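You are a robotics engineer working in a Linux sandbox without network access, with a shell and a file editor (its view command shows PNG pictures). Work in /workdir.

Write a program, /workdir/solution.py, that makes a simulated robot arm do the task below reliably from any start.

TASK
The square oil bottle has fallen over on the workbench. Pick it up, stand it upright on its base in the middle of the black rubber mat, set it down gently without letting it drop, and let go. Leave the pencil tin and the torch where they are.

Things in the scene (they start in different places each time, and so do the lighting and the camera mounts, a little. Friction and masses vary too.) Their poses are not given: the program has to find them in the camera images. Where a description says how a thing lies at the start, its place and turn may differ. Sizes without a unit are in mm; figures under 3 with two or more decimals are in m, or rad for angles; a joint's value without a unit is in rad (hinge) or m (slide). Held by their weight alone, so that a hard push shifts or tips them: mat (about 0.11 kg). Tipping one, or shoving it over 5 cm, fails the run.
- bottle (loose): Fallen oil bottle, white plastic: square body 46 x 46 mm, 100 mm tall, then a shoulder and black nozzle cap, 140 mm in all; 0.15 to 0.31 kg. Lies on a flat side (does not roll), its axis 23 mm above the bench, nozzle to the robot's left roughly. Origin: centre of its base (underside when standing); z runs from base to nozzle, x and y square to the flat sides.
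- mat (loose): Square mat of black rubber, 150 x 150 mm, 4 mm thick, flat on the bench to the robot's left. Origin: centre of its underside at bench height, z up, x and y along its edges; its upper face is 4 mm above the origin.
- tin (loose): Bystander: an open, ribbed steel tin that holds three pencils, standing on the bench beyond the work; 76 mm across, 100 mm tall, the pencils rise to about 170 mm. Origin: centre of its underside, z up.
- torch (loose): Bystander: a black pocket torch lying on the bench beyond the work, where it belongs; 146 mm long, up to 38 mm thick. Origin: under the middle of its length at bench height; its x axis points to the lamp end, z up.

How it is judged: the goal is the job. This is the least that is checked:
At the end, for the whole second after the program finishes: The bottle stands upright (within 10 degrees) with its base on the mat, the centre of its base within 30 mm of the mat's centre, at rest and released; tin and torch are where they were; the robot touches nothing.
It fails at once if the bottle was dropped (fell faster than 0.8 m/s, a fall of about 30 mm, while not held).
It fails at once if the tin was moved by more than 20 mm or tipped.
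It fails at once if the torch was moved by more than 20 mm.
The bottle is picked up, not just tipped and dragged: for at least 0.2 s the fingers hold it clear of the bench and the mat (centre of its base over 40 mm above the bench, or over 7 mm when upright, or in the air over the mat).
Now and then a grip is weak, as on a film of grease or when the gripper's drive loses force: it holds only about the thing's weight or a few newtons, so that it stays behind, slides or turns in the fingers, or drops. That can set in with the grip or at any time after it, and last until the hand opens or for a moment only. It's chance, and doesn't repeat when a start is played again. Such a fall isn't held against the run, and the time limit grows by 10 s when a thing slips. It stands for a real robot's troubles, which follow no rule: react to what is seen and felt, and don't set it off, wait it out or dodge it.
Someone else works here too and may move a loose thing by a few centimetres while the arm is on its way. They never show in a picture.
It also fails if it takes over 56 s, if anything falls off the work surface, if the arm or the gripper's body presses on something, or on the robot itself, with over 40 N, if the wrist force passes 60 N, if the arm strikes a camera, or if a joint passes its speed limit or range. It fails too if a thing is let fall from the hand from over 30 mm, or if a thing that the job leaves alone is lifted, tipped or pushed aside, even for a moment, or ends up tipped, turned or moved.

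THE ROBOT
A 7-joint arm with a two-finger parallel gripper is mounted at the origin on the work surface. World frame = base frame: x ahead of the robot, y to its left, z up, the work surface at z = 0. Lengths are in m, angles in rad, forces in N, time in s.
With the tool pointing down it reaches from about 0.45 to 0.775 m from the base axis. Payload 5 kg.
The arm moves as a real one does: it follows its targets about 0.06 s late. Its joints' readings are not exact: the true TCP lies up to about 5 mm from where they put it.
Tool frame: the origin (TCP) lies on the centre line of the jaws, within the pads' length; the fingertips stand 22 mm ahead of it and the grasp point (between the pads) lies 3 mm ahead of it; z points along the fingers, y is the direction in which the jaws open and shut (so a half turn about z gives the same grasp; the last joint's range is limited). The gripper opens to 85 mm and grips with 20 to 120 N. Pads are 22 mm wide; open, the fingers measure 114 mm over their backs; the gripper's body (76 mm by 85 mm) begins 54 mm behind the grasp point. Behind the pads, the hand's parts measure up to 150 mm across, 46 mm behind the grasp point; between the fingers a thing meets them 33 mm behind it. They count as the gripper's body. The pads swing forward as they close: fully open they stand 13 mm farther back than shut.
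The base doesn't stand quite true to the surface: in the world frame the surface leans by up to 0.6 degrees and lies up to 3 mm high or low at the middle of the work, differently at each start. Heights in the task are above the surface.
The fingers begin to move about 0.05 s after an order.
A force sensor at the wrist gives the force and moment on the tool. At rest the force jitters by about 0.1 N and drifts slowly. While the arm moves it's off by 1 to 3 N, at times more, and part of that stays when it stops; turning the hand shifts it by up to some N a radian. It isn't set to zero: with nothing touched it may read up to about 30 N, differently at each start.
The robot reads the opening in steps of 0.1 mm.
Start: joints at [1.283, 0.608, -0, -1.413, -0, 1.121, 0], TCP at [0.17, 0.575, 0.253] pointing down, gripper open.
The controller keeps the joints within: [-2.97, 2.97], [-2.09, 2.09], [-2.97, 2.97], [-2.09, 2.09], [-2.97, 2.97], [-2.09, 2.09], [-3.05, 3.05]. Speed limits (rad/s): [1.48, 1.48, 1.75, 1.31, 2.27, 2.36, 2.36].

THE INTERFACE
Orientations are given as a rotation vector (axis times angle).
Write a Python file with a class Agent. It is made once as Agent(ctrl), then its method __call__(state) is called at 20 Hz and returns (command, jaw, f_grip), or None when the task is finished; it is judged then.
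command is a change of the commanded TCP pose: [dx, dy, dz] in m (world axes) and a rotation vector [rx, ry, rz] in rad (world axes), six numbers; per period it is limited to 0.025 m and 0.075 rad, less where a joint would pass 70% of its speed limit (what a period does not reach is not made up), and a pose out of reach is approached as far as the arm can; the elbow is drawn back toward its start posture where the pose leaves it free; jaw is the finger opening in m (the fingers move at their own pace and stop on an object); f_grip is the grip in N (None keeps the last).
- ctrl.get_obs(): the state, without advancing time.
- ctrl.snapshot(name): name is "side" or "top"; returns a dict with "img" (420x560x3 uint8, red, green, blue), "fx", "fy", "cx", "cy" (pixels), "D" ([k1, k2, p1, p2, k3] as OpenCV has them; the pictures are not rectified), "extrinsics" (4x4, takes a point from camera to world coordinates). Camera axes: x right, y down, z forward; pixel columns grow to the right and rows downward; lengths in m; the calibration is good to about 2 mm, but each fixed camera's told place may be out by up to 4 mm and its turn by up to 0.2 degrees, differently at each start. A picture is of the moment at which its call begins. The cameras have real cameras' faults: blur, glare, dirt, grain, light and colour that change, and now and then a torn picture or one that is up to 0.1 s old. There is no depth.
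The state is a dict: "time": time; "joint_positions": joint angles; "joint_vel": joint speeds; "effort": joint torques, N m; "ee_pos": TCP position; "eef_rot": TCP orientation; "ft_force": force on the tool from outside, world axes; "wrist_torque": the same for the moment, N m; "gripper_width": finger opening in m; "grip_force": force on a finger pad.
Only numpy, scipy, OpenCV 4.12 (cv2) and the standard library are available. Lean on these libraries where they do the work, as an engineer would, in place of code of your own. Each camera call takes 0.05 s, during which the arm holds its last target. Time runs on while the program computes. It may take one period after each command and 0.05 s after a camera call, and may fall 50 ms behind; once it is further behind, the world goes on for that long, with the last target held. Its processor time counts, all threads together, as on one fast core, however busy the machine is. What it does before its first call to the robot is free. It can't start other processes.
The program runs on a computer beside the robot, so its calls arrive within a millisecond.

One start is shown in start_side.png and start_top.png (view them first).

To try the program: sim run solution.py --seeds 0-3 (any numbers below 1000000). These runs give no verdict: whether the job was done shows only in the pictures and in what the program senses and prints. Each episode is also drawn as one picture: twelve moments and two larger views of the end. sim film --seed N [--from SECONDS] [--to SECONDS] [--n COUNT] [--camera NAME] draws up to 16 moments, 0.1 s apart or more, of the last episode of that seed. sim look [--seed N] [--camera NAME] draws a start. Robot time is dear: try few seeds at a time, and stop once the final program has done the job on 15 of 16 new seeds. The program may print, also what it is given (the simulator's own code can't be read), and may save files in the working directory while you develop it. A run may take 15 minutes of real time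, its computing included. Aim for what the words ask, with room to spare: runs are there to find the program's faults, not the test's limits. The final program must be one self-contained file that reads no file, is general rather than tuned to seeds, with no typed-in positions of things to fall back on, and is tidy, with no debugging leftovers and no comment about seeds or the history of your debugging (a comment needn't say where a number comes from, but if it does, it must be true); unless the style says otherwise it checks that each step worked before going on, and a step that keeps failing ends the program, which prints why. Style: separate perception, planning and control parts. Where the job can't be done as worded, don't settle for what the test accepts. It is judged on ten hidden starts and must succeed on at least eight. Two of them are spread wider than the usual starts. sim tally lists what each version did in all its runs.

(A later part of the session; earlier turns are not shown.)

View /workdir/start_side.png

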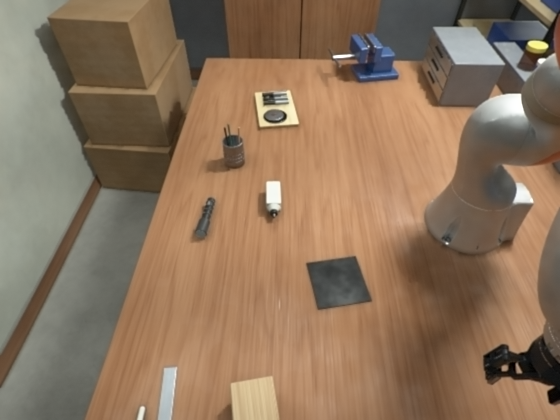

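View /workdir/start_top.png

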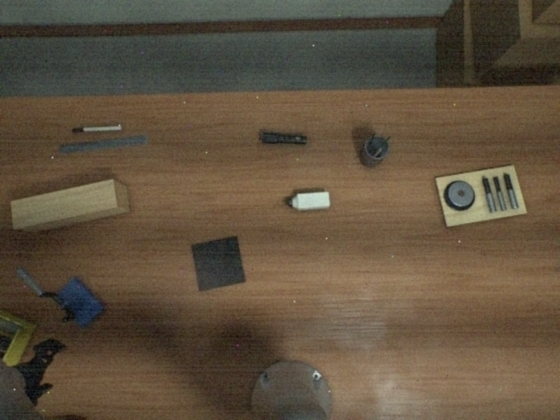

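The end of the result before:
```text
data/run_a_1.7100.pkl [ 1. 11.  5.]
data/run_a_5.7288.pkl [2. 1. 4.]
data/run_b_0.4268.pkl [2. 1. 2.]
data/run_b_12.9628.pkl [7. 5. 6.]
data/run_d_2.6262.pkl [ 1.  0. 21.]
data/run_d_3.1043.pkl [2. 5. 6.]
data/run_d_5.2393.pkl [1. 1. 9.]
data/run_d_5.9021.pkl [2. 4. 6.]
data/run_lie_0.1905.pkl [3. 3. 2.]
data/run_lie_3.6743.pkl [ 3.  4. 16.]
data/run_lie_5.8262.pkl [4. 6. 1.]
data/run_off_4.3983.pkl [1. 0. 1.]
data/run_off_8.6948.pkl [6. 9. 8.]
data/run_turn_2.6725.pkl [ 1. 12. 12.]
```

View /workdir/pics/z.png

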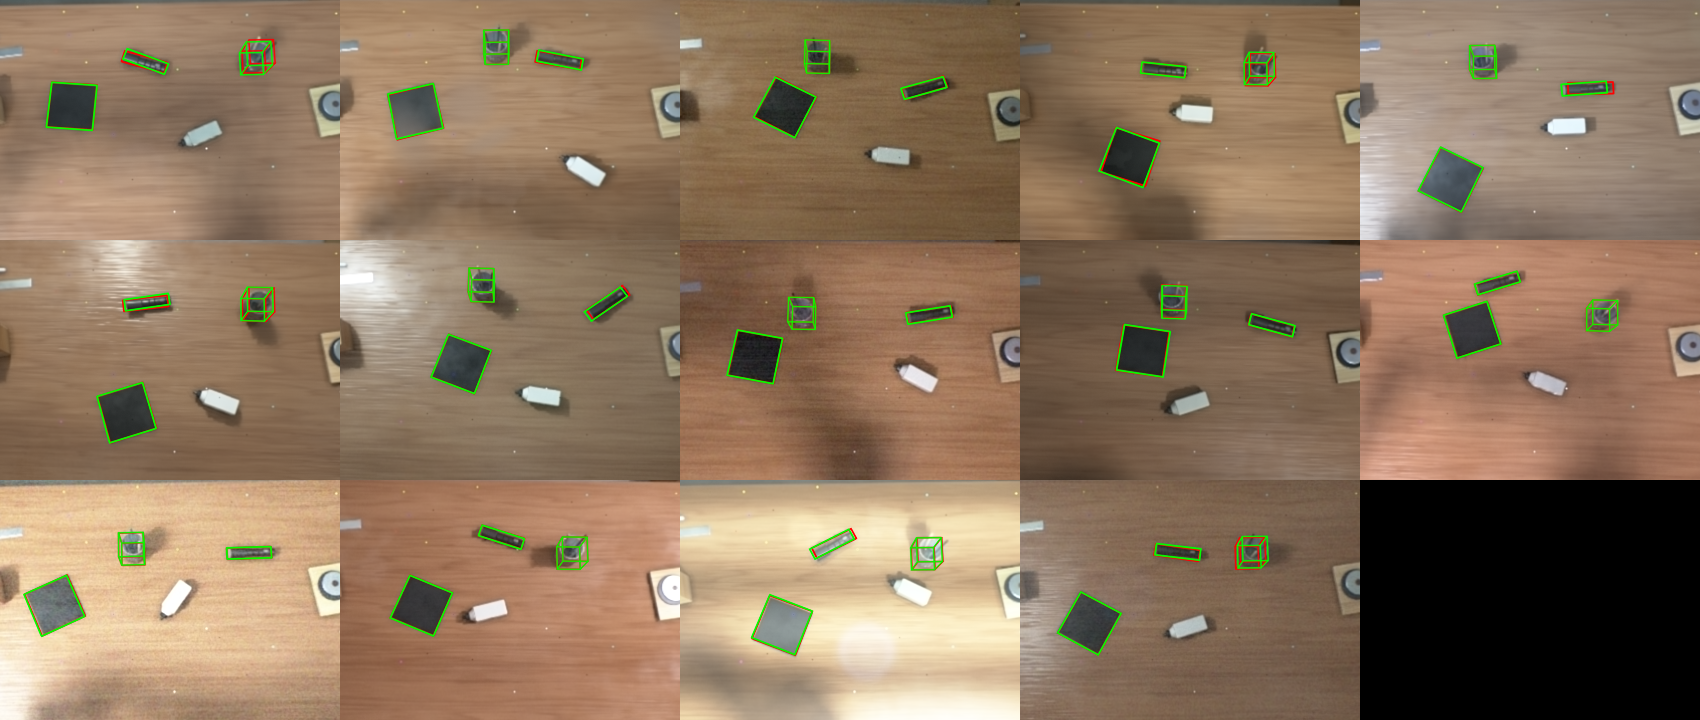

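```bash
cd /workdir; sed -i '/DBG/d' parts/*.py; cat parts/*.py > solution.py; awk 'length>110{print FILENAME": "FNR": "length}' solution.py; sed -n '120,$p' solution.py | head -c 29000
```

```bash
cd /workdir; cat parts/d_control.py parts/e_agent.py
```

```text
solution.py: 300: 111
solution.py: 441: 111
solution.py: 743: 111
            result.append(joints)
        return np.array(result)

    @classmethod
    def link_spheres(cls, frames):
        return np.concatenate([carried(frames[i], s) for i, s in cls.LINK_SPHERES.items()], -2)

    @staticmethod
    def hand_spheres(opening):
        """The gripper's bulk in the tool frame."""
        half = opening / 2
        finger = np.array([[0, half + 0.005, 0.007, 0.013], [0, half + 0.007, -0.010, 0.016],
                           [0, half + 0.008, -0.030, 0.022], [0, half / 2 + 0.03, -0.052, 0.025]])
        body = np.array([[0, 0, -0.055, 0.03], [0, 0, -0.085, 0.046], [0, 0, -0.12, 0.046]])
        return np.concatenate([finger, finger * [1, -1, 1, 1], body])


# ---------------------------------------------------------------------------------------------
# Perception
# ---------------------------------------------------------------------------------------------

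def ramp(value, low, high):
    return np.clip((value - low) / (high - low), 0.0, 1.0)


class View:
    """One camera's picture as maps of evidence for the bottle's "white" and its "cap", the "mat"
    and the "grey" bystanders: +1 for, -1 against, 0 where the robot may be in the way."""

    def __init__(self, shots, links, hand):
        shot = shots[0]
        matrix = np.array([[shot["fx"], 0, shot["cx"]], [0, shot["fy"], shot["cy"]], [0, 0, 1]])
        self.focal = shot["fx"]
        self.eye = np.asarray(shot["extrinsics"])[:3, 3]
        self.projection = matrix @ np.linalg.inv(shot["extrinsics"])[:3]
        a, b, c = (s["img"] for s in shots)
        median = np.maximum(np.minimum(a, b), np.minimum(np.maximum(a, b), c))
        image = cv2.undistort(median, matrix, np.asarray(shot["D"]))
        self.size = image.shape[:2]
        on_links, on_hand = self.mask(links), self.mask(hand)
        robot = on_links | on_hand

        corners = [(x, y, 0) for x, y in zip(np.repeat(WORK_X, 2), WORK_Y + WORK_Y[::-1])]
        work = np.zeros(self.size, np.uint8)
        cv2.fillConvexPoly(work, self.pixels(np.array(corners)).astype(np.int32), 1)
        work = (work > 0) & ~robot

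        # Colours are taken relative to the bench nearby, which cancels light, tint and glare.
        small = image[::4, ::4].copy()
        small[robot[::4, ::4]] = np.median(small[work[::4, ::4]], axis=0)
        bench = np.log(cv2.resize(cv2.medianBlur(small, 29), self.size[::-1]) + np.float32(8))
        ratio = np.log(cv2.GaussianBlur(image.astype(np.float32), (0, 0), 0.6) + 8) - bench
        red, blue = ratio[..., 0], ratio[..., 2]
        colourless = ramp((blue - red) / np.maximum(bench[..., 0] - bench[..., 2], 0.25), 0.1, 0.45)
        bright = np.minimum(colourless, ramp(blue, 0.0, 0.5))
        black = np.minimum(colourless, ramp(-red, 0.15, 0.6))

        # Any grey that is lighter than the mat may be a shaded face of the bottle, and counts half.
        dark = blue[work & (black > 0.5)]
        mat_level = np.median(dark) if dark.size else -0.5
        white = 1.5 * np.minimum(colourless, ramp(blue - mat_level, 0.1, 0.5)) + 0.5 * bright - 1
        # Where the background is black too, the cap still shows as a hole or notch in the white.
        disc = cv2.getStructuringElement(cv2.MORPH_ELLIPSE, (13, 13))
        notch = cv2.morphologyEx(bright, cv2.MORPH_BLACKHAT, disc)
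        cap = 2 * np.maximum(black, ramp(-red, 0.4, 0.9)) - 1
        self.evidence = {
            "white": np.where(on_hand, np.maximum(white, 0), white) * ~on_links,
            "cap": 1.5 * np.where(on_hand, -bright, cap) * ~on_links,
            "notch": 2.5 * notch * ~on_links,
            "mat": (2 * black - 1 + bright) * ~robot,
            "grey": (2 * np.minimum(colourless, 1 - bright) - 1) * ~robot,
        }

    def pixels(self, points):
        scaled = points @ self.projection[:, :3].T + self.projection[:, 3]
        return (scaled[..., :2] / scaled[..., 2:]).astype(np.float32)

    def mask(self, spheres):
        mask = np.zeros(self.size, np.uint8)
        depths = spheres[:, :3] @ self.projection[2, :3] + self.projection[2, 3]
        for centre, radius, depth in zip(self.pixels(spheres[:, :3]), spheres[:, 3], depths):
            if depth > radius:
                cv2.circle(mask, tuple(centre.round().astype(int)),
                           round(self.focal * radius / depth), 1, -1)
        return mask > 0

    def discount(self, spheres):
        """Keep a dark thing that has been found from counting as evidence for another."""
        covered = self.mask(spheres)
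        for channel in ("grey", "cap"):
            np.minimum(self.evidence[channel], 0, out=self.evidence[channel], where=covered)

    def sample(self, channel, pixels):
        return cv2.remap(self.evidence[channel], pixels, None, cv2.INTER_LINEAR)


def face(centre, u, v, spacing):
    """Points and area vectors of a rectangle with edges u and v, facing along u x v."""
    u, v = np.array(u, float), np.array(v, float)
    counts = [max(1, round(np.linalg.norm(edge) / spacing)) for edge in (u, v)]
    a, b = np.meshgrid(*[(np.arange(n) + 0.5) / n - 0.5 for n in counts])
    points = centre + a.reshape(-1, 1) * u + b.reshape(-1, 1) * v
    return points, np.tile(np.cross(u, v) / len(points), (len(points), 1))


def lathe(profile, sides, spacing):
    """Faces of a solid about z with `sides` flats, from a profile of (z, distance of the flats)."""
    faces = []
    for (z0, r0), (z1, r1) in zip(profile, profile[1:]):
        for angle in np.arange(sides) * 2 * np.pi / sides:
            out = np.array([np.cos(angle), np.sin(angle), 0])
            across = np.cross(UP, out) * (r0 + r1) * np.tan(np.pi / sides)
            centre = (out * (r0 + r1) + UP * (z0 + z1)) / 2
            faces.append(face(centre, across, out * (r1 - r0) + UP * (z1 - z0), spacing))
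    return faces


class Part:
    """Surface points that call for one kind of evidence, unless a sphere of the thing hides them."""

    def __init__(self, channel, faces, screen=(0, 0, 0, 0)):
        self.channel = channel
        self.points, self.areas = (np.concatenate(column) for column in zip(*faces))
        self.to_screen = np.array(screen[:3]) - self.points
        self.hidden_from = np.sqrt(np.maximum((self.to_screen ** 2).sum(1) - screen[3] ** 2, 0))

    def weights(self, sight):
        """Area that each point shows along each of a stack of unit lines of sight."""
        return np.maximum(sight @ self.areas.T, 0) * (sight @ self.to_screen.T <= self.hidden_from)


class Shape:
    """A thing's surface, to be matched against views."""

    def __init__(self, silhouette, *parts):
        self.silhouette = silhouette    # the area that the thing typically shows
        self.parts = parts

    def match(self, views, poses):
        """Evidence under the silhouettes for a stack of poses; near 1 if right and in full view."""
        total = 0.0
        for view in views:
            sight = np.einsum("na,nab->nb", view.eye - poses[:, :3, 3], poses[:, :3, :3])
            sight /= np.linalg.norm(sight, axis=1, keepdims=True)
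            camera = (view.projection @ poses).astype(np.float32)
            for part in self.parts:
                scaled = camera[..., :3] @ part.points.T.astype(np.float32) + camera[..., 3:]
                pixels = np.stack([scaled[:, 0], scaled[:, 1]], -1) / scaled[:, 2, :, None]
                total += (part.weights(sight) * view.sample(part.channel, pixels)).sum(1)
        return total / len(views) / self.silhouette

    def fit(self, views, to_pose, *axes, costs=0.0):
        """Best pose and its match: a grid search over the parameters of to_pose, then polished.
        `costs` is the match that each parameter must gain per unit it departs from zero."""
        def misfit(values):
            return (abs(values) * costs).sum(1) - self.match(views, to_pose(*values.T))

        grid = np.array(list(itertools.product(*axes)))
        start = grid[np.argmin(misfit(grid))]
        steps = np.array([axis[1] - axis[0] for axis in axes])
        best = minimize(lambda x: misfit((start + x * steps)[None])[0], np.zeros(len(axes)),
                        method="Nelder-Mead",
                        options={"initial_simplex": 0.6 * np.eye(len(axes) + 1, len(axes), -1),
                                 "xatol": 0.03, "fatol": 1e-3, "maxfev": 200})
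        return to_pose(*(start + best.x * steps)[:, None])[0], -best.fun


BODY_FACES = ([face((0, 0, 0), (0, BOTTLE_WIDTH, 0), (BOTTLE_WIDTH, 0, 0), 0.008)]
              + lathe([(0, BOTTLE_WIDTH / 2), (BOTTLE_BODY, BOTTLE_WIDTH / 2)], 4, 0.008)
              + lathe([(BOTTLE_BODY, 0.024), (0.116, 0.013)], 12, 0.007))
CAP_FACES = lathe([(0.116, 0.012), (0.127, 0.012), (0.128, 0.007), (BOTTLE_LENGTH, 0.002)], 8, 0.007)
BOTTLE = Shape(0.0055, Part("white", BODY_FACES, screen=(0, 0, 0.125, 0.013)),
               Part("cap", CAP_FACES, screen=(0, 0, 0.09, 0.026)),
               Part("notch", CAP_FACES, screen=(0, 0, 0.09, 0.026)))
MAT = Shape(0.02, Part("mat", [face(MAT_THICKNESS * UP, (MAT_SIDE, 0, 0), (0, MAT_SIDE, 0), 0.006)]))
TIN = Shape(0.007, Part("grey", lathe([(0.03, TIN_RADIUS), (TIN_HEIGHT, TIN_RADIUS), (TIN_HEIGHT, 0)],
                               12, 0.015)))
TORCH = Shape(0.0035, Part("grey", [face(TORCH_RADIUS * UP, (TORCH_LENGTH, 0, 0), (0, 0.028, 0), 0.007)]))

BOTTLE_SPHERES = np.array([[0, 0, z, 0.033] for z in (0.02, 0.05, 0.085)] + [[0, 0, 0.124, 0.018]])
MAT_SPHERES = np.array([[x, y, 0, 0.022] for x, y in itertools.product(np.linspace(-0.06, 0.06, 6), repeat=2)])
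TIN_SPHERES = np.array([[0, 0, z, TIN_RADIUS + z / 10] for z in np.linspace(0.01, PENCIL_HEIGHT - 0.02, 6)])
TORCH_SPHERES = np.array([[x * TORCH_LENGTH, 0, TORCH_RADIUS, TORCH_RADIUS + 0.003]
                          for x in np.linspace(-0.4, 0.4, 6)])
BOTTLE_MIDDLE = pose((0, 0, 0.055))
# A lying bottle, from the place under its middle: nozzle along x, the bottle's own x axis up.
LYING = pose(BOTTLE_WIDTH / 2 * UP, np.pi * np.sqrt([0.5, 0, 0.5])) @ np.linalg.inv(BOTTLE_MIDDLE)
STANDING = np.eye(4)
END_FOR_END = BOTTLE_MIDDLE @ pose(rotvec=(0, np.pi, 0)) @ np.linalg.inv(BOTTLE_MIDDLE)


def is_upright(bottle):
    return bottle[2, 2] > 0.9


def middle(bottle):
    return (bottle @ BOTTLE_MIDDLE)[:3, 3]


def same_place(one, other):
    """Whether two sightings of the resting bottle agree well enough for one grasp to suit both."""
    shift, angle = gap(one @ BOTTLE_MIDDLE, other @ BOTTLE_MIDDLE)
    if is_upright(one) and is_upright(other):
        angle = abs((angle + np.pi / 4) % (np.pi / 2) - np.pi / 4)
    return shift < 0.007 and angle < 0.12


def around(value, reach, step):
    count = round(reach / step)
    return value + step * np.arange(-count, count + 1)


def turns(span, count):
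    return np.arange(count) * span / count


@dataclass
class Scene:
    mat: np.ndarray
    tin: np.ndarray
    torch: np.ndarray
    side_camera: np.ndarray

    def support(self, x, y):
        """Height of the surface under a point: the mat's top or the bench."""
        dx, dy = x - self.mat[0, 3], y - self.mat[1, 3]
        along, across = (dx * self.mat[0, i] + dy * self.mat[1, i] for i in (0, 1))
        return MAT_THICKNESS * (np.maximum(abs(along), abs(across)) < MAT_SIDE / 2)

    def resting(self, attitude, x, y, yaw):
        """Pose of the bottle at rest, LYING or STANDING, with its middle over (x, y)."""
        return flat_pose(x, y, yaw, self.support(x, y)) @ attitude

    def hides_cap(self, bottle):
        """Whether an end of the lying bottle is over the mat, where a black cap would not show."""
        ends = middle(bottle) + np.outer((-0.07, 0.07), bottle[:3, 2])
        return not is_upright(bottle) and self.support(ends[:, 0], ends[:, 1]).any()

    def bystanders(self):
        return np.concatenate([carried(self.tin, TIN_SPHERES), carried(self.torch, TORCH_SPHERES)])


class Perception:
    """Finds and follows the things. `look` takes the pictures which the other methods use."""

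    MIN_MATCH = 0.18
    CLEAR_MATCH = 0.6

    def __init__(self, ctrl):
        self.ctrl = ctrl
        self.views = []

    def look(self, state):
        frames = Arm.frames(np.array([state["joint_positions"]]))[:, 0]
        links = np.concatenate([Arm.link_spheres(frames), Arm.BASE_SPHERES])
        hand = carried(frames[7], Arm.hand_spheres(state["gripper_width"]))
        self.views = [View([self.ctrl.snapshot(name) for _ in range(3)], links, hand)
                      for name in ("top", "side")]

    def peak(self, channel, height, size):
        """Where on the work area the cameras see most of a kind of evidence at a given height."""
        cell = 0.005
        x, y = np.meshgrid(np.arange(*WORK_X, cell), np.arange(*WORK_Y, cell))
        points = np.dstack([x, y, np.full_like(x, height)])
        total = sum(view.sample(channel, view.pixels(points)) for view in self.views)
        best = np.argmax(cv2.GaussianBlur(total, (0, 0), size / 3 / cell))
        return x.flat[best], y.flat[best]

    def fit_mat(self, x, y):
        return MAT.fit(self.views, flat_pose, around(x, 0.045, 0.015), around(y, 0.045, 0.015),
                       turns(np.pi / 2, 6))

    def fit_tin(self, x, y):
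        return TIN.fit(self.views, lambda x, y: flat_pose(x, y, 0.0),
                       around(x, 0.05, 0.01), around(y, 0.05, 0.01))

    def fit_torch(self, x, y):
        return TORCH.fit(self.views, flat_pose, around(x, 0.06, 0.015), around(y, 0.06, 0.015),
                         turns(np.pi, 12))

    def discount(self, frame, spheres):
        for view in self.views:
            view.discount(carried(frame, spheres))

    def find_scene(self):
        mat, match = self.fit_mat(*self.peak("mat", MAT_THICKNESS, MAT_SIDE))
        if match < self.MIN_MATCH:
            raise StepFailed("the mat is not to be seen")
        self.discount(mat, MAT_SPHERES)
        tin, _ = self.fit_tin(*self.peak("grey", 0.8 * TIN_HEIGHT, 2 * TIN_RADIUS))
        self.discount(tin, TIN_SPHERES)
        torch, _ = self.fit_torch(*self.peak("grey", TORCH_RADIUS, 2 * TORCH_RADIUS))
        return Scene(mat, tin, torch, self.views[1].eye)

    def follow_scene(self, scene):
        """The scene brought up to date; a thing that cannot be seen well keeps its last pose."""
        def follow(fit, last):
            found, match = fit(*last[:2, 3])
            return found if match > self.MIN_MATCH else last

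        mat = follow(self.fit_mat, scene.mat)
        self.discount(mat, MAT_SPHERES)
        tin = follow(self.fit_tin, scene.tin)
        self.discount(tin, TIN_SPHERES)
        return Scene(mat, tin, follow(self.fit_torch, scene.torch), scene.side_camera)

    def fit_bottle(self, scene, attitude, x, y, reach, yaws):
        return BOTTLE.fit(self.views, lambda *place: scene.resting(attitude, *place),
                          around(x, reach, 0.01), around(y, reach, 0.01), yaws)

    def find_bottle(self, scene, expected=None, clear_view=False):
        """The bottle at rest, lying or standing, or None if it is not seen well enough. Part of a
        lying bottle does not tell its ends apart, so that will do only if it lies as expected."""
        square = turns(np.pi / 2, 6)
        lying, lying_match = self.fit_bottle(
            scene, LYING, *self.peak("white", 0.035, BOTTLE_WIDTH), 0.03, turns(2 * np.pi, 20))
        standing, standing_match = self.fit_bottle(
            scene, STANDING, *self.peak("white", 0.07, BOTTLE_WIDTH), 0.03, square)
        best_match = max(lying_match, standing_match)
        if expected is not None:
            heading = np.arctan2(expected[1, 2], expected[0, 2])
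            attitude, yaws = (STANDING, square) if is_upright(expected) else (LYING, around(heading, 0.6, 0.2))
            near, match = self.fit_bottle(scene, attitude, *middle(expected)[:2], 0.06, yaws)
            if match > max(self.MIN_MATCH, best_match - 0.08):
                return near
        if standing_match > max(self.MIN_MATCH, lying_match + (0.0 if clear_view else 0.1)):
            return standing
        if lying_match > max(standing_match, self.MIN_MATCH if clear_view else self.CLEAR_MATCH):
            return lying
        return None

    def fit_held_bottle(self, tool, held):
        """Between flat pads the bottle can only slide in their plane and turn about the jaws' axis;
        an offset along that axis takes up the cameras' error."""
        def slipped(dx, dy, dz, pitch):
            return tool @ pose(np.stack([dx, dy, dz], -1), pitch[:, None] * [0, 1, 0]) @ held

        slide = around(0.0, 0.04, 0.01)
        bottle, match = BOTTLE.fit(self.views, slipped, slide, (0.0, 0.004), slide,
                                   around(0.0, 0.75, 0.15), costs=(0.7, 0.7, 0.7, 0.15))
        return np.linalg.inv(tool) @ bottle, match

    def find_held_bottle(self, tool, held, ends_in_doubt):
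        """The bottle's pose in the tool frame; the last known one if the pictures do not tell."""
        seen, match = self.fit_held_bottle(tool, held)
        if ends_in_doubt:
            other, other_match = self.fit_held_bottle(tool, held @ END_FOR_END)
            if other_match > match + 0.025:
                seen, match = other, other_match
        return seen if match > self.MIN_MATCH else held


# ---------------------------------------------------------------------------------------------
# Planning
# ---------------------------------------------------------------------------------------------

def tool_path(start, end, fractions):
    """Poses (fractions, n, 4, 4) between stacks of poses, swinging about the robot's base."""
    start, end = np.broadcast_arrays(start.reshape(-1, 4, 4), end.reshape(-1, 4, 4))
    first, last = (np.arctan2(p[:, 1, 3], p[:, 0, 3]) for p in (start, end))
    start, end = flat_pose(0, 0, -first) @ start, flat_pose(0, 0, -last) @ end
    s = np.asarray(fractions)[:, None]
    change = (s[..., None] * difference(start, end)).reshape(-1, 6)
    path = pose(rotvec=change[:, 3:]).reshape(len(s), -1, 4, 4) @ start
    path[..., :3, 3] = start[:, :3, 3] + change[:, :3].reshape(len(s), -1, 3)
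    return flat_pose(0, 0, (first + s * (last - first)).ravel()).reshape(path.shape) @ path


def backed_off(tool, distance=0.075):
    """Where the open hand is clear of the bottle: straight up if it points down, else back."""
    ahead = tool[..., :3, 2]
    return pose(distance * np.where(ahead[..., 2:] < -0.8, UP, -ahead)) @ tool


def at_least(height, tool):
    result = tool.copy()
    result[..., 2, 3] = np.maximum(tool[..., 2, 3], height)
    return result


def headroom(tool):
    """How far the hand may go down from a pose before it comes too near the bench or the mat."""
    spheres = carried(tool, Arm.hand_spheres(BOTTLE_WIDTH))
    return max((spheres[:, 2] - spheres[:, 3]).min() - MAT_THICKNESS, 0.0)


def clearance(spheres, obstacles):
    apart = np.linalg.norm(spheres[..., None, :3] - obstacles[:, :3], axis=-1)
    return (apart - spheres[..., 3:] - obstacles[:, 3]).min((-1, -2))


@dataclass
class Pick:
    route: list             # tool poses up to the one from which the hand closes in
    grasp: np.ndarray
    held: np.ndarray        # the bottle in the tool frame


@dataclass
class Place:
    route: list             # tool poses up to the one from which the bottle is lowered
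    down: np.ndarray        # the tool when the bottle should touch
    bottle: np.ndarray


class Planner:
    """Tries candidate grasps and placements on the arm's model and returns the best."""

    # A grasp leans toward the nozzle, so that the hand still points downward, and the wrist is
    # clear of the bench, when the bottle stands. (lean, distance from the base, cost): the less
    # lean, the higher up the bottle has to be held.
    GRASPS = ((0.42, 0.060, 0.0), (0.30, 0.062, 0.7), (0.18, 0.068, 2.0), (0.80, 0.082, 4.0))
    TURNING_GRASPS = ((0.0, 0.055, 0.0), (-0.2, 0.055, 0.5), (-0.4, 0.055, 1.0), (0.3, 0.055, 1.0))
    GRASP_OFFSET = 0.010        # TCP from the bottle's axis: room for both fingertips and palm
    TRAVEL_HEIGHT = 0.25        # of the empty hand
    CARRY_HEIGHT = 0.105
    HOVER = 0.042               # of the bottle before it is lowered: more than it can slide unnoticed
    CLUTTER_HEIGHT = 0.21       # assumed beside the work area
    STEPS = 10

    def __init__(self, posture):
        self.posture = posture

    def assess(self, joints, route, scene, held=None, bottle=None):
        """Cost (infinite if it cannot be done) and final joints for a stack of routes, with the
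        bottle `held` or a resting `bottle` to keep off."""
        fractions = np.linspace(0, 1, self.STEPS + 1)[1:]
        route = np.broadcast_arrays(*(stop.reshape(-1, 4, 4) for stop in route))
        joints = np.broadcast_to(joints, (len(route[0]), 7))
        stops = [Arm.frames(joints)[7], *route]
        path = np.concatenate([tool_path(a, b, fractions) for a, b in zip(stops, stops[1:])])
        track = Arm.follow(joints, path, self.posture)
        frames = Arm.frames(track.reshape(-1, 7)).reshape((8,) + path.shape)
        hand = carried(path, Arm.hand_spheres(Arm.OPEN if held is None else BOTTLE_WIDTH))
        robot = np.concatenate([Arm.link_spheres(frames), hand], -2)
        moving = robot if held is None else np.concatenate(
            [robot, carried(path @ held, BOTTLE_SPHERES)], -2)

        miss = np.linalg.norm(frames[7][..., :3, 3] - path[..., :3, 3], axis=-1).max(0)
        slack = (Arm.RANGE - abs(track)).min((0, 2))
        room = clearance(moving, scene.bystanders())
        beside = (robot[..., 1] < WORK_Y[0] - 0.04) | (robot[..., 1] > WORK_Y[1] + 0.04)
        height = (robot[..., 2] - robot[..., 3] - self.CLUTTER_HEIGHT * beside).min((0, 2))
        strides = (abs(np.diff(track, axis=0, prepend=joints[None])) / Arm.SPEED).max(2)

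        crowding = ramp(room, 0.07, 0) ** 2
        cost = (strides.sum(0) + 5 * strides.max(0) + 3 * ramp(slack, 0.25, 0)
                + 6 * crowding.max(0) + crowding.sum(0))
        possible = (miss < 0.004) & (slack > 0.02) & (room.min(0) > 0.003) & (height > 0.003)
        if bottle is not None:
            possible &= clearance(robot, carried(bottle, BOTTLE_SPHERES)).min(0) > 0.008
        return np.where(possible, cost, np.inf), track[-1]

    def lookout(self, joints, scene):
        """A route back to the start position, where the arm is out of the cameras' way."""
        above = at_least(self.TRAVEL_HEIGHT, Arm.tool(joints))
        goals = Arm.tool(self.posture) @ flat_pose(0, 0, turns(2 * np.pi, 8))
        costs, _ = self.assess(joints, [above, goals], scene)
        return [above, goals[np.argmin(costs)]]

    def grasps(self, bottle, kinds):
        """Stacks of tool poses, of the bottle's poses in the tool frame, and of costs."""
        sides = turns(2 * np.pi, 4) if is_upright(bottle) else [0.0]
        found = []
        for (lean, along, cost), side, flip in itertools.product(kinds, sides, (0, np.pi)):
            local = pose((self.GRASP_OFFSET, 0, along), (0, -np.pi / 2 - lean, 0)) @ flat_pose(0, 0, flip)
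            found.append((bottle @ flat_pose(0, 0, side) @ local, np.linalg.inv(local), cost))
        return [np.array(column) for column in zip(*found)]

    def pick(self, joints, bottle, scene):
        """A grasp with which the bottle can be stood on the mat or, failing that, be laid better."""
        tool = Arm.tool(joints)
        above = at_least(self.TRAVEL_HEIGHT, tool)
        azimuth = np.arctan2(tool[1, 3], tool[0, 3])
        unwound = flat_pose(0, 0, azimuth) @ pose((0.55, 0, self.TRAVEL_HEIGHT), (np.pi, 0, 0))
        for kinds, placing in ((self.GRASPS, self.stand), (self.TURNING_GRASPS, self.lay)):
            grasps, held, handicap = self.grasps(bottle, kinds)
            ready = backed_off(grasps)
            over = at_least(self.TRAVEL_HEIGHT, ready)
            reaches = {}        # for each grasp, the best way there
            for route in ([ready], [above, over, ready], [above, unwound, over, ready]):
                reach, at_ready = self.assess(joints, route, scene, bottle=bottle)
                close, at_grasp = self.assess(at_ready, [grasps], scene)
                for i, cost in enumerate(reach + close + handicap + 0.5 * len(route)):
                    if cost < reaches.get(i, [np.inf])[0]:
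                        stops = [np.broadcast_to(stop, grasps.shape)[i] for stop in route]
                        reaches[i] = cost, at_grasp[i], Pick(stops, grasps[i], held[i])
            options = []
            for cost, at_grasp, pick in sorted(reaches.values(), key=lambda reach: reach[0]):
                further, place = placing(at_grasp, pick.held, scene)
                if place:
                    options.append((cost + further, pick))
                if len(options) == 3:
                    break
            if options:
                return min(options, key=lambda option: option[0])[1]
        raise StepFailed("the arm cannot take the bottle where it is")

    def place(self, joints, held, scene):
        """How to stand the held bottle on the mat or, failing that, lay it down for a new grasp."""
        place = self.stand(joints, held, scene)[1] or self.lay(joints, held, scene)[1]
        if place is None:
            raise StepFailed("the arm cannot set the bottle down as it is held")
        return place

    def best_place(self, joints, held, scene, targets):
        """Cost and Place for the best of a stack of bottle poses; no Place if none will do."""
        down = targets @ np.linalg.inv(held)
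        hover = at_least(self.CARRY_HEIGHT, raised(down, self.HOVER))
        lifted = at_least(hover[:, 2, 3], np.broadcast_to(Arm.tool(joints), hover.shape))
        detour = tool_path(lifted, hover, [0.5])[0]
        detour[:, :2, 3] *= 0.82        # nearer the robot, away from the bystanders
        sight = scene.side_camera - down[:, :3, 3]
        hiding = ramp(-(sight * down[:, :3, 2]).sum(1) / np.linalg.norm(sight, axis=1), 0.2, 0.9)
        best = np.inf, None
        for route, handicap in (([lifted, hover], 0.0), ([lifted, detour, hover], 1.5)):
            carry, at_down = self.assess(joints, [*route, down], scene, held)
            leave, _ = self.assess(at_down, [backed_off(down)], scene)
            costs = carry + leave + 4 * hiding + handicap
            i = np.argmin(costs)
            if costs[i] < best[0]:
                best = costs[i], Place([stop[i] for stop in route], down[i], targets[i])
        return best

    def stand(self, joints, held, scene):
        """Stand the bottle on the middle of the mat, turned whichever way suits the arm."""
        across = (Arm.tool(joints) @ held)[:3, 1]
        yaws = np.arctan2(-across[0], across[1]) + turns(2 * np.pi, 24)
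        return self.best_place(joints, held, scene, scene.resting(STANDING, *scene.mat[:2, 3], yaws))

    def lay(self, joints, held, scene):
        """Lay the bottle down nearby, in easy reach and with its nozzle across the arm's direction."""
        x, y, _ = middle(Arm.tool(joints) @ held)
        swing, radius, yaw = np.array(list(itertools.product((0, -0.3, 0.3), (0.53, 0.59), (1.3, -1.3)))).T
        azimuth = np.clip(np.arctan2(y, x) + swing, -0.5, 0.5)
        x, y = radius * np.cos(azimuth), radius * np.sin(azimuth)
        faces = [scene.resting(LYING @ flat_pose(0, 0, roll), x, y, azimuth + yaw) for roll in (0, np.pi)]
        return self.best_place(joints, held, scene, np.concatenate(faces))


# ---------------------------------------------------------------------------------------------
# Control
# ---------------------------------------------------------------------------------------------

class Control:
    """Motions as generators that yield one command per period."""

    GRIP = 30.0
    JOINT_SHARE = 0.6           # of the joints' speed limits
    FEEL_SPEED = 0.014          # the fastest at which a hard contact is stopped well within limits
    BUMP = 15.0                 # change of wrist force that stops a move in free space
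    TOUCH = 4.5                 # change of wrist force that counts as contact in a slow move

    def __init__(self, ctrl, posture):
        self.ctrl = ctrl
        self.posture = posture
        self.jaw = Arm.OPEN
        self.grip_width = None  # the opening at which the bottle was gripped

    @property
    def state(self):
        return self.ctrl.get_obs()

    @property
    def joints(self):
        return np.array(self.state["joint_positions"])

    @property
    def tool(self):
        state = self.state
        return pose(state["ee_pos"], state["eef_rot"])

    @property
    def force(self):
        return np.array(self.state["ft_force"])

    @property
    def opening(self):
        return self.state["gripper_width"]

    @property
    def holds_something(self):
        return self.jaw == 0 and self.opening > 0.004 and self.state["grip_force"] > 0.2

    def step(self, change=(0,) * 6):
        yield np.array(change, float), self.jaw, self.GRIP
```

```text
# ---------------------------------------------------------------------------------------------
# Control
# ---------------------------------------------------------------------------------------------

class Control:
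    """Motions as generators that yield one command per period."""

    GRIP = 30.0
    JOINT_SHARE = 0.6           # of the joints' speed limits
    FEEL_SPEED = 0.014          # the fastest at which a hard contact is stopped well within limits
    BUMP = 15.0                 # change of wrist force that stops a move in free space
    TOUCH = 4.5                 # change of wrist force that counts as contact in a slow move

    def __init__(self, ctrl, posture):
        self.ctrl = ctrl
        self.posture = posture
        self.jaw = Arm.OPEN
        self.grip_width = None  # the opening at which the bottle was gripped

    @property
    def state(self):
        return self.ctrl.get_obs()

    @property
    def joints(self):
        return np.array(self.state["joint_positions"])

    @property
    def tool(self):
        state = self.state
        return pose(state["ee_pos"], state["eef_rot"])

    @property
    def force(self):
        return np.array(self.state["ft_force"])

    @property
    def opening(self):
        return self.state["gripper_width"]

    @property
    def holds_something(self):
        return self.jaw == 0 and self.opening > 0.004 and self.state["grip_force"] > 0.2

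    def step(self, change=(0,) * 6):
        yield np.array(change, float), self.jaw, self.GRIP

    def settle(self):
        for count in range(12):
            before = self.tool
            yield from self.step()
            if count >= 2 and all(gap(before, self.tool) < (0.0002, 0.001)):
                return

    def slipped(self):
        return self.grip_width is not None and abs(self.opening - self.grip_width) > 0.004

    def follow(self, path, limit):
        """Send a path, one pose per period. Stops short if the wrist force changes by more than
        `limit`, and returns whether it did; fails if the grip is lost."""
        rest, contact = self.force, False
        for start, end in zip(path, path[1:]):
            yield from self.step(difference(start, end))
            contact = np.linalg.norm(self.force - rest) > limit
            if contact:
                yield from self.step(difference(end, self.tool))    # take back the target's lead
            if contact or self.slipped():
                break
        yield from self.settle()
        if self.slipped():
            raise StepFailed("the bottle slipped from between the pads")
        return contact

    def move(self, goal):
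        """Go to a pose through free space, on a smooth speed profile."""
        for _ in range(3):
            start = self.tool
            distance, angle = gap(start, goal)
            if distance < 0.0015 and angle < 0.008:
                return
            samples = tool_path(start, goal, np.linspace(0, 1, 11))
            track = Arm.follow(self.joints[None], samples, self.posture)
            joint_time = 10 * np.max(abs(np.diff(track, axis=0)) / Arm.SPEED) / self.JOINT_SHARE
            duration = max(np.pi / 2 * max(joint_time, distance / 0.45, angle / 1.25), 2.6 * np.sqrt(distance))
            phase = np.linspace(0, np.pi, int(duration / PERIOD) + 3)
            path = tool_path(start, goal, (1 - np.cos(phase)) / 2)[:, 0]
            if (yield from self.follow(path, self.BUMP)):
                raise StepFailed("the hand met something on its way")
        if any(gap(self.tool, goal) > (0.004, 0.03)):
            raise StepFailed("the arm did not get where it was sent")

    def travel(self, route):
        for stop in route:
            yield from self.move(stop)

    def creep(self, goal, speed=FEEL_SPEED):
        """Go slowly toward a pose until something is touched. Returns whether it was. The force
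        reading can jump by itself, so a touch counts only when it is felt twice at one place."""
        felt_at = None
        while True:
            start = self.tool
            count = int(gap(start, goal)[0] / speed / PERIOD) + 2
            path = tool_path(start, goal, np.linspace(0, 1, count))[:, 0]
            if not (yield from self.follow(path, self.TOUCH)):
                return False
            if felt_at is not None and gap(felt_at, self.tool)[0] < 0.002:
                return True
            felt_at, speed = self.tool, min(speed, 0.008)

    def set_down(self, goal, overtravel):
        """Lower the held bottle, ever more slowly, until it touches. Returns whether it did."""
        flat_hand = goal[2, 2] > -0.5       # which gives more than one that points down
        if (yield from self.creep(raised(goal, 0.009), self.FEEL_SPEED * (2 if flat_hand else 1))):
            return True
        return (yield from self.creep(raised(goal, -overtravel), 0.009))

    def set_jaw(self, opening):
        """Move the fingers and wait until they have stopped."""
        self.jaw, self.grip_width = opening, None
        widths = []
        while len(widths) < 40 and (len(widths) < 6 or np.ptp(widths[-3:]) > 0.0003):
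            yield from self.step()
            widths.append(self.opening)

    def grip(self):
        """Close on the bottle, take its weight, and check the hold."""
        yield from self.set_jaw(0.0)
        # The pads swing forward as they close and press the bottle down; a small lift ends that.
        for _ in range(4):
            yield from self.step((0, 0, 0.0005, 0, 0, 0))
        yield from self.settle()
        if abs(self.opening - BOTTLE_WIDTH) > 0.004:
            raise StepFailed(f"the fingers closed to {1000 * self.opening:.0f} mm, not on the bottle's flats")
        if self.state["grip_force"] < self.GRIP / 2:
            raise StepFailed(f"the fingers grip with only {self.state['grip_force']:.0f} N")
        self.grip_width = self.opening

    def release(self):
        yield from self.set_jaw(Arm.OPEN)
        if self.opening < Arm.OPEN - 0.01:
            raise StepFailed("the fingers did not open")


# ---------------------------------------------------------------------------------------------
# The job
# ---------------------------------------------------------------------------------------------

class Agent:
    ATTEMPTS = 5
    CENTRED = 0.020             # of the standing bottle from the mat's middle, as seen

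    def __init__(self, ctrl):
        posture = np.array(ctrl.get_obs()["joint_positions"])
        self.perception = Perception(ctrl)
        self.planner = Planner(posture)
        self.control = Control(ctrl, posture)
        self.scene = None
        self.bottle = None      # where the bottle last was at rest
        self.held = None        # its pose in the tool frame while it is off the ground
        self.ends_in_doubt = False
        self.script = self.run()

    def __call__(self, state):
        return next(self.script, None)

    def say(self, text):
        print(f"{self.control.state['time']:5.1f} s  {text}")

    def run(self):
        try:
            yield from self.survey()
            for _ in range(self.ATTEMPTS):
                try:
                    yield from self.pick()
                    yield from self.place()
                except StepFailed as failure:
                    self.say(f"starting over: {failure}")
                    yield from self.ground()
                yield from self.withdraw()
                yield from self.survey()
                offset = np.linalg.norm((self.bottle - self.scene.mat)[:2, 3])
                if is_upright(self.bottle) and offset < self.CENTRED:
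                    self.say(f"done: the bottle stands {1000 * offset:.0f} mm from the mat's middle")
                    return
            raise StepFailed(f"the bottle does not stand on the mat after {self.ATTEMPTS} attempts")
        except StepFailed as failure:
            self.say(f"giving up: {failure}")

    def look(self):
        self.perception.look(self.control.state)
        self.scene = (self.perception.find_scene() if self.scene is None
                      else self.perception.follow_scene(self.scene))

    def survey(self):
        """Find the bottle; take the arm out of the pictures if that fails from where it is."""
        self.look()
        self.bottle = self.perception.find_bottle(self.scene, self.bottle)
        if self.bottle is None:
            yield from self.control.travel(self.planner.lookout(self.control.joints, self.scene))
            self.look()
            self.bottle = self.perception.find_bottle(self.scene, clear_view=True)
        if self.bottle is None:
            raise StepFailed("the bottle is not to be seen")
        x, y, _ = middle(self.bottle)
        self.say(f"the bottle {'stands' if is_upright(self.bottle) else 'lies'} at ({x:.3f}, {y:.3f})")

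    def pick(self):
        """Go to the bottle, make sure it is still there, and grip it."""
        control = self.control
        for _ in range(4):
            planned_for = self.bottle
            pick = self.planner.pick(control.joints, planned_for, self.scene)
            yield from control.travel(pick.route)
            yield from self.survey()
            if same_place(planned_for, self.bottle) and all(gap(control.tool, pick.route[-1]) < 0.02):
                break
        else:
            raise StepFailed("the bottle does not stay in one place")
        yield from control.move(backed_off(pick.grasp, 0.038))
        if (yield from control.creep(pick.grasp)) and gap(control.tool, pick.grasp)[0] > 0.008:
            raise StepFailed("the fingers met something before they were round the bottle")
        held = np.linalg.inv(control.tool) @ pick.grasp @ pick.held
        yield from control.grip()
        self.held, self.ends_in_doubt = held, self.scene.hides_cap(self.bottle)

    def look_at_held(self):
        """Where the held bottle is seen, and whether it has slid or turned in the fingers."""
        self.look()
        tool = self.control.tool
        in_hand = self.perception.find_held_bottle(tool, self.held, self.ends_in_doubt).copy()
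        seen = tool @ in_hand
        self.ends_in_doubt = False
        in_hand[1, 3] = 0.0     # the jaws centre the bottle
        shift, angle = gap(self.held @ BOTTLE_MIDDLE, in_hand @ BOTTLE_MIDDLE)
        moved = shift > 0.013 or angle > 0.1
        if moved:
            self.say(f"the bottle has moved in the fingers by {1000 * shift:.0f} mm "
                     f"and {np.degrees(angle):.0f} degrees")
            self.held = in_hand
        return seen, moved

    def place(self):
        """Carry the bottle to its place and lower it until it is felt, or seen, to rest there."""
        control = self.control
        for _ in range(5):
            place, mat = self.planner.place(control.joints, self.held, self.scene), self.scene.mat
            yield from control.travel(place.route)
            seen, moved = self.look_at_held()
            if moved:
                continue
            down = place.down
            if is_upright(place.bottle):
                if np.linalg.norm((self.scene.mat - mat)[:2, 3]) > 0.008:
                    self.say("the mat has moved")
                    continue
                # Aiming the bottle as seen at the mat as seen cancels the cameras' and arm's errors.
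                aim = pose((self.scene.mat[:3, 3] - middle(seen)) * (1, 1, 0))
                down = aim @ down
                yield from control.move(aim @ control.tool)
            touched = yield from control.set_down(down, min(0.02, headroom(down)))
            self.look_at_held()
            self.bottle = control.tool @ self.held
            error = difference(place.bottle @ BOTTLE_MIDDLE, self.bottle @ BOTTLE_MIDDLE)
            if np.linalg.norm(error[3:]) < 0.14 and error[2] < (0.018 if touched else 0.008):
                self.held = None
                return
        raise StepFailed("the bottle does not keep still in the fingers")

    def ground(self):
        """After a failure, lower whatever is still in the fingers, so that it will not fall."""
        control = self.control
        if self.held is not None:
            yield from control.set_jaw(0.0)
            if control.holds_something:
                yield from control.creep(raised(control.tool, -headroom(control.tool)))
        self.held = None

    def withdraw(self):
        yield from self.control.release()
        yield from self.control.move(backed_off(self.control.tool))
```

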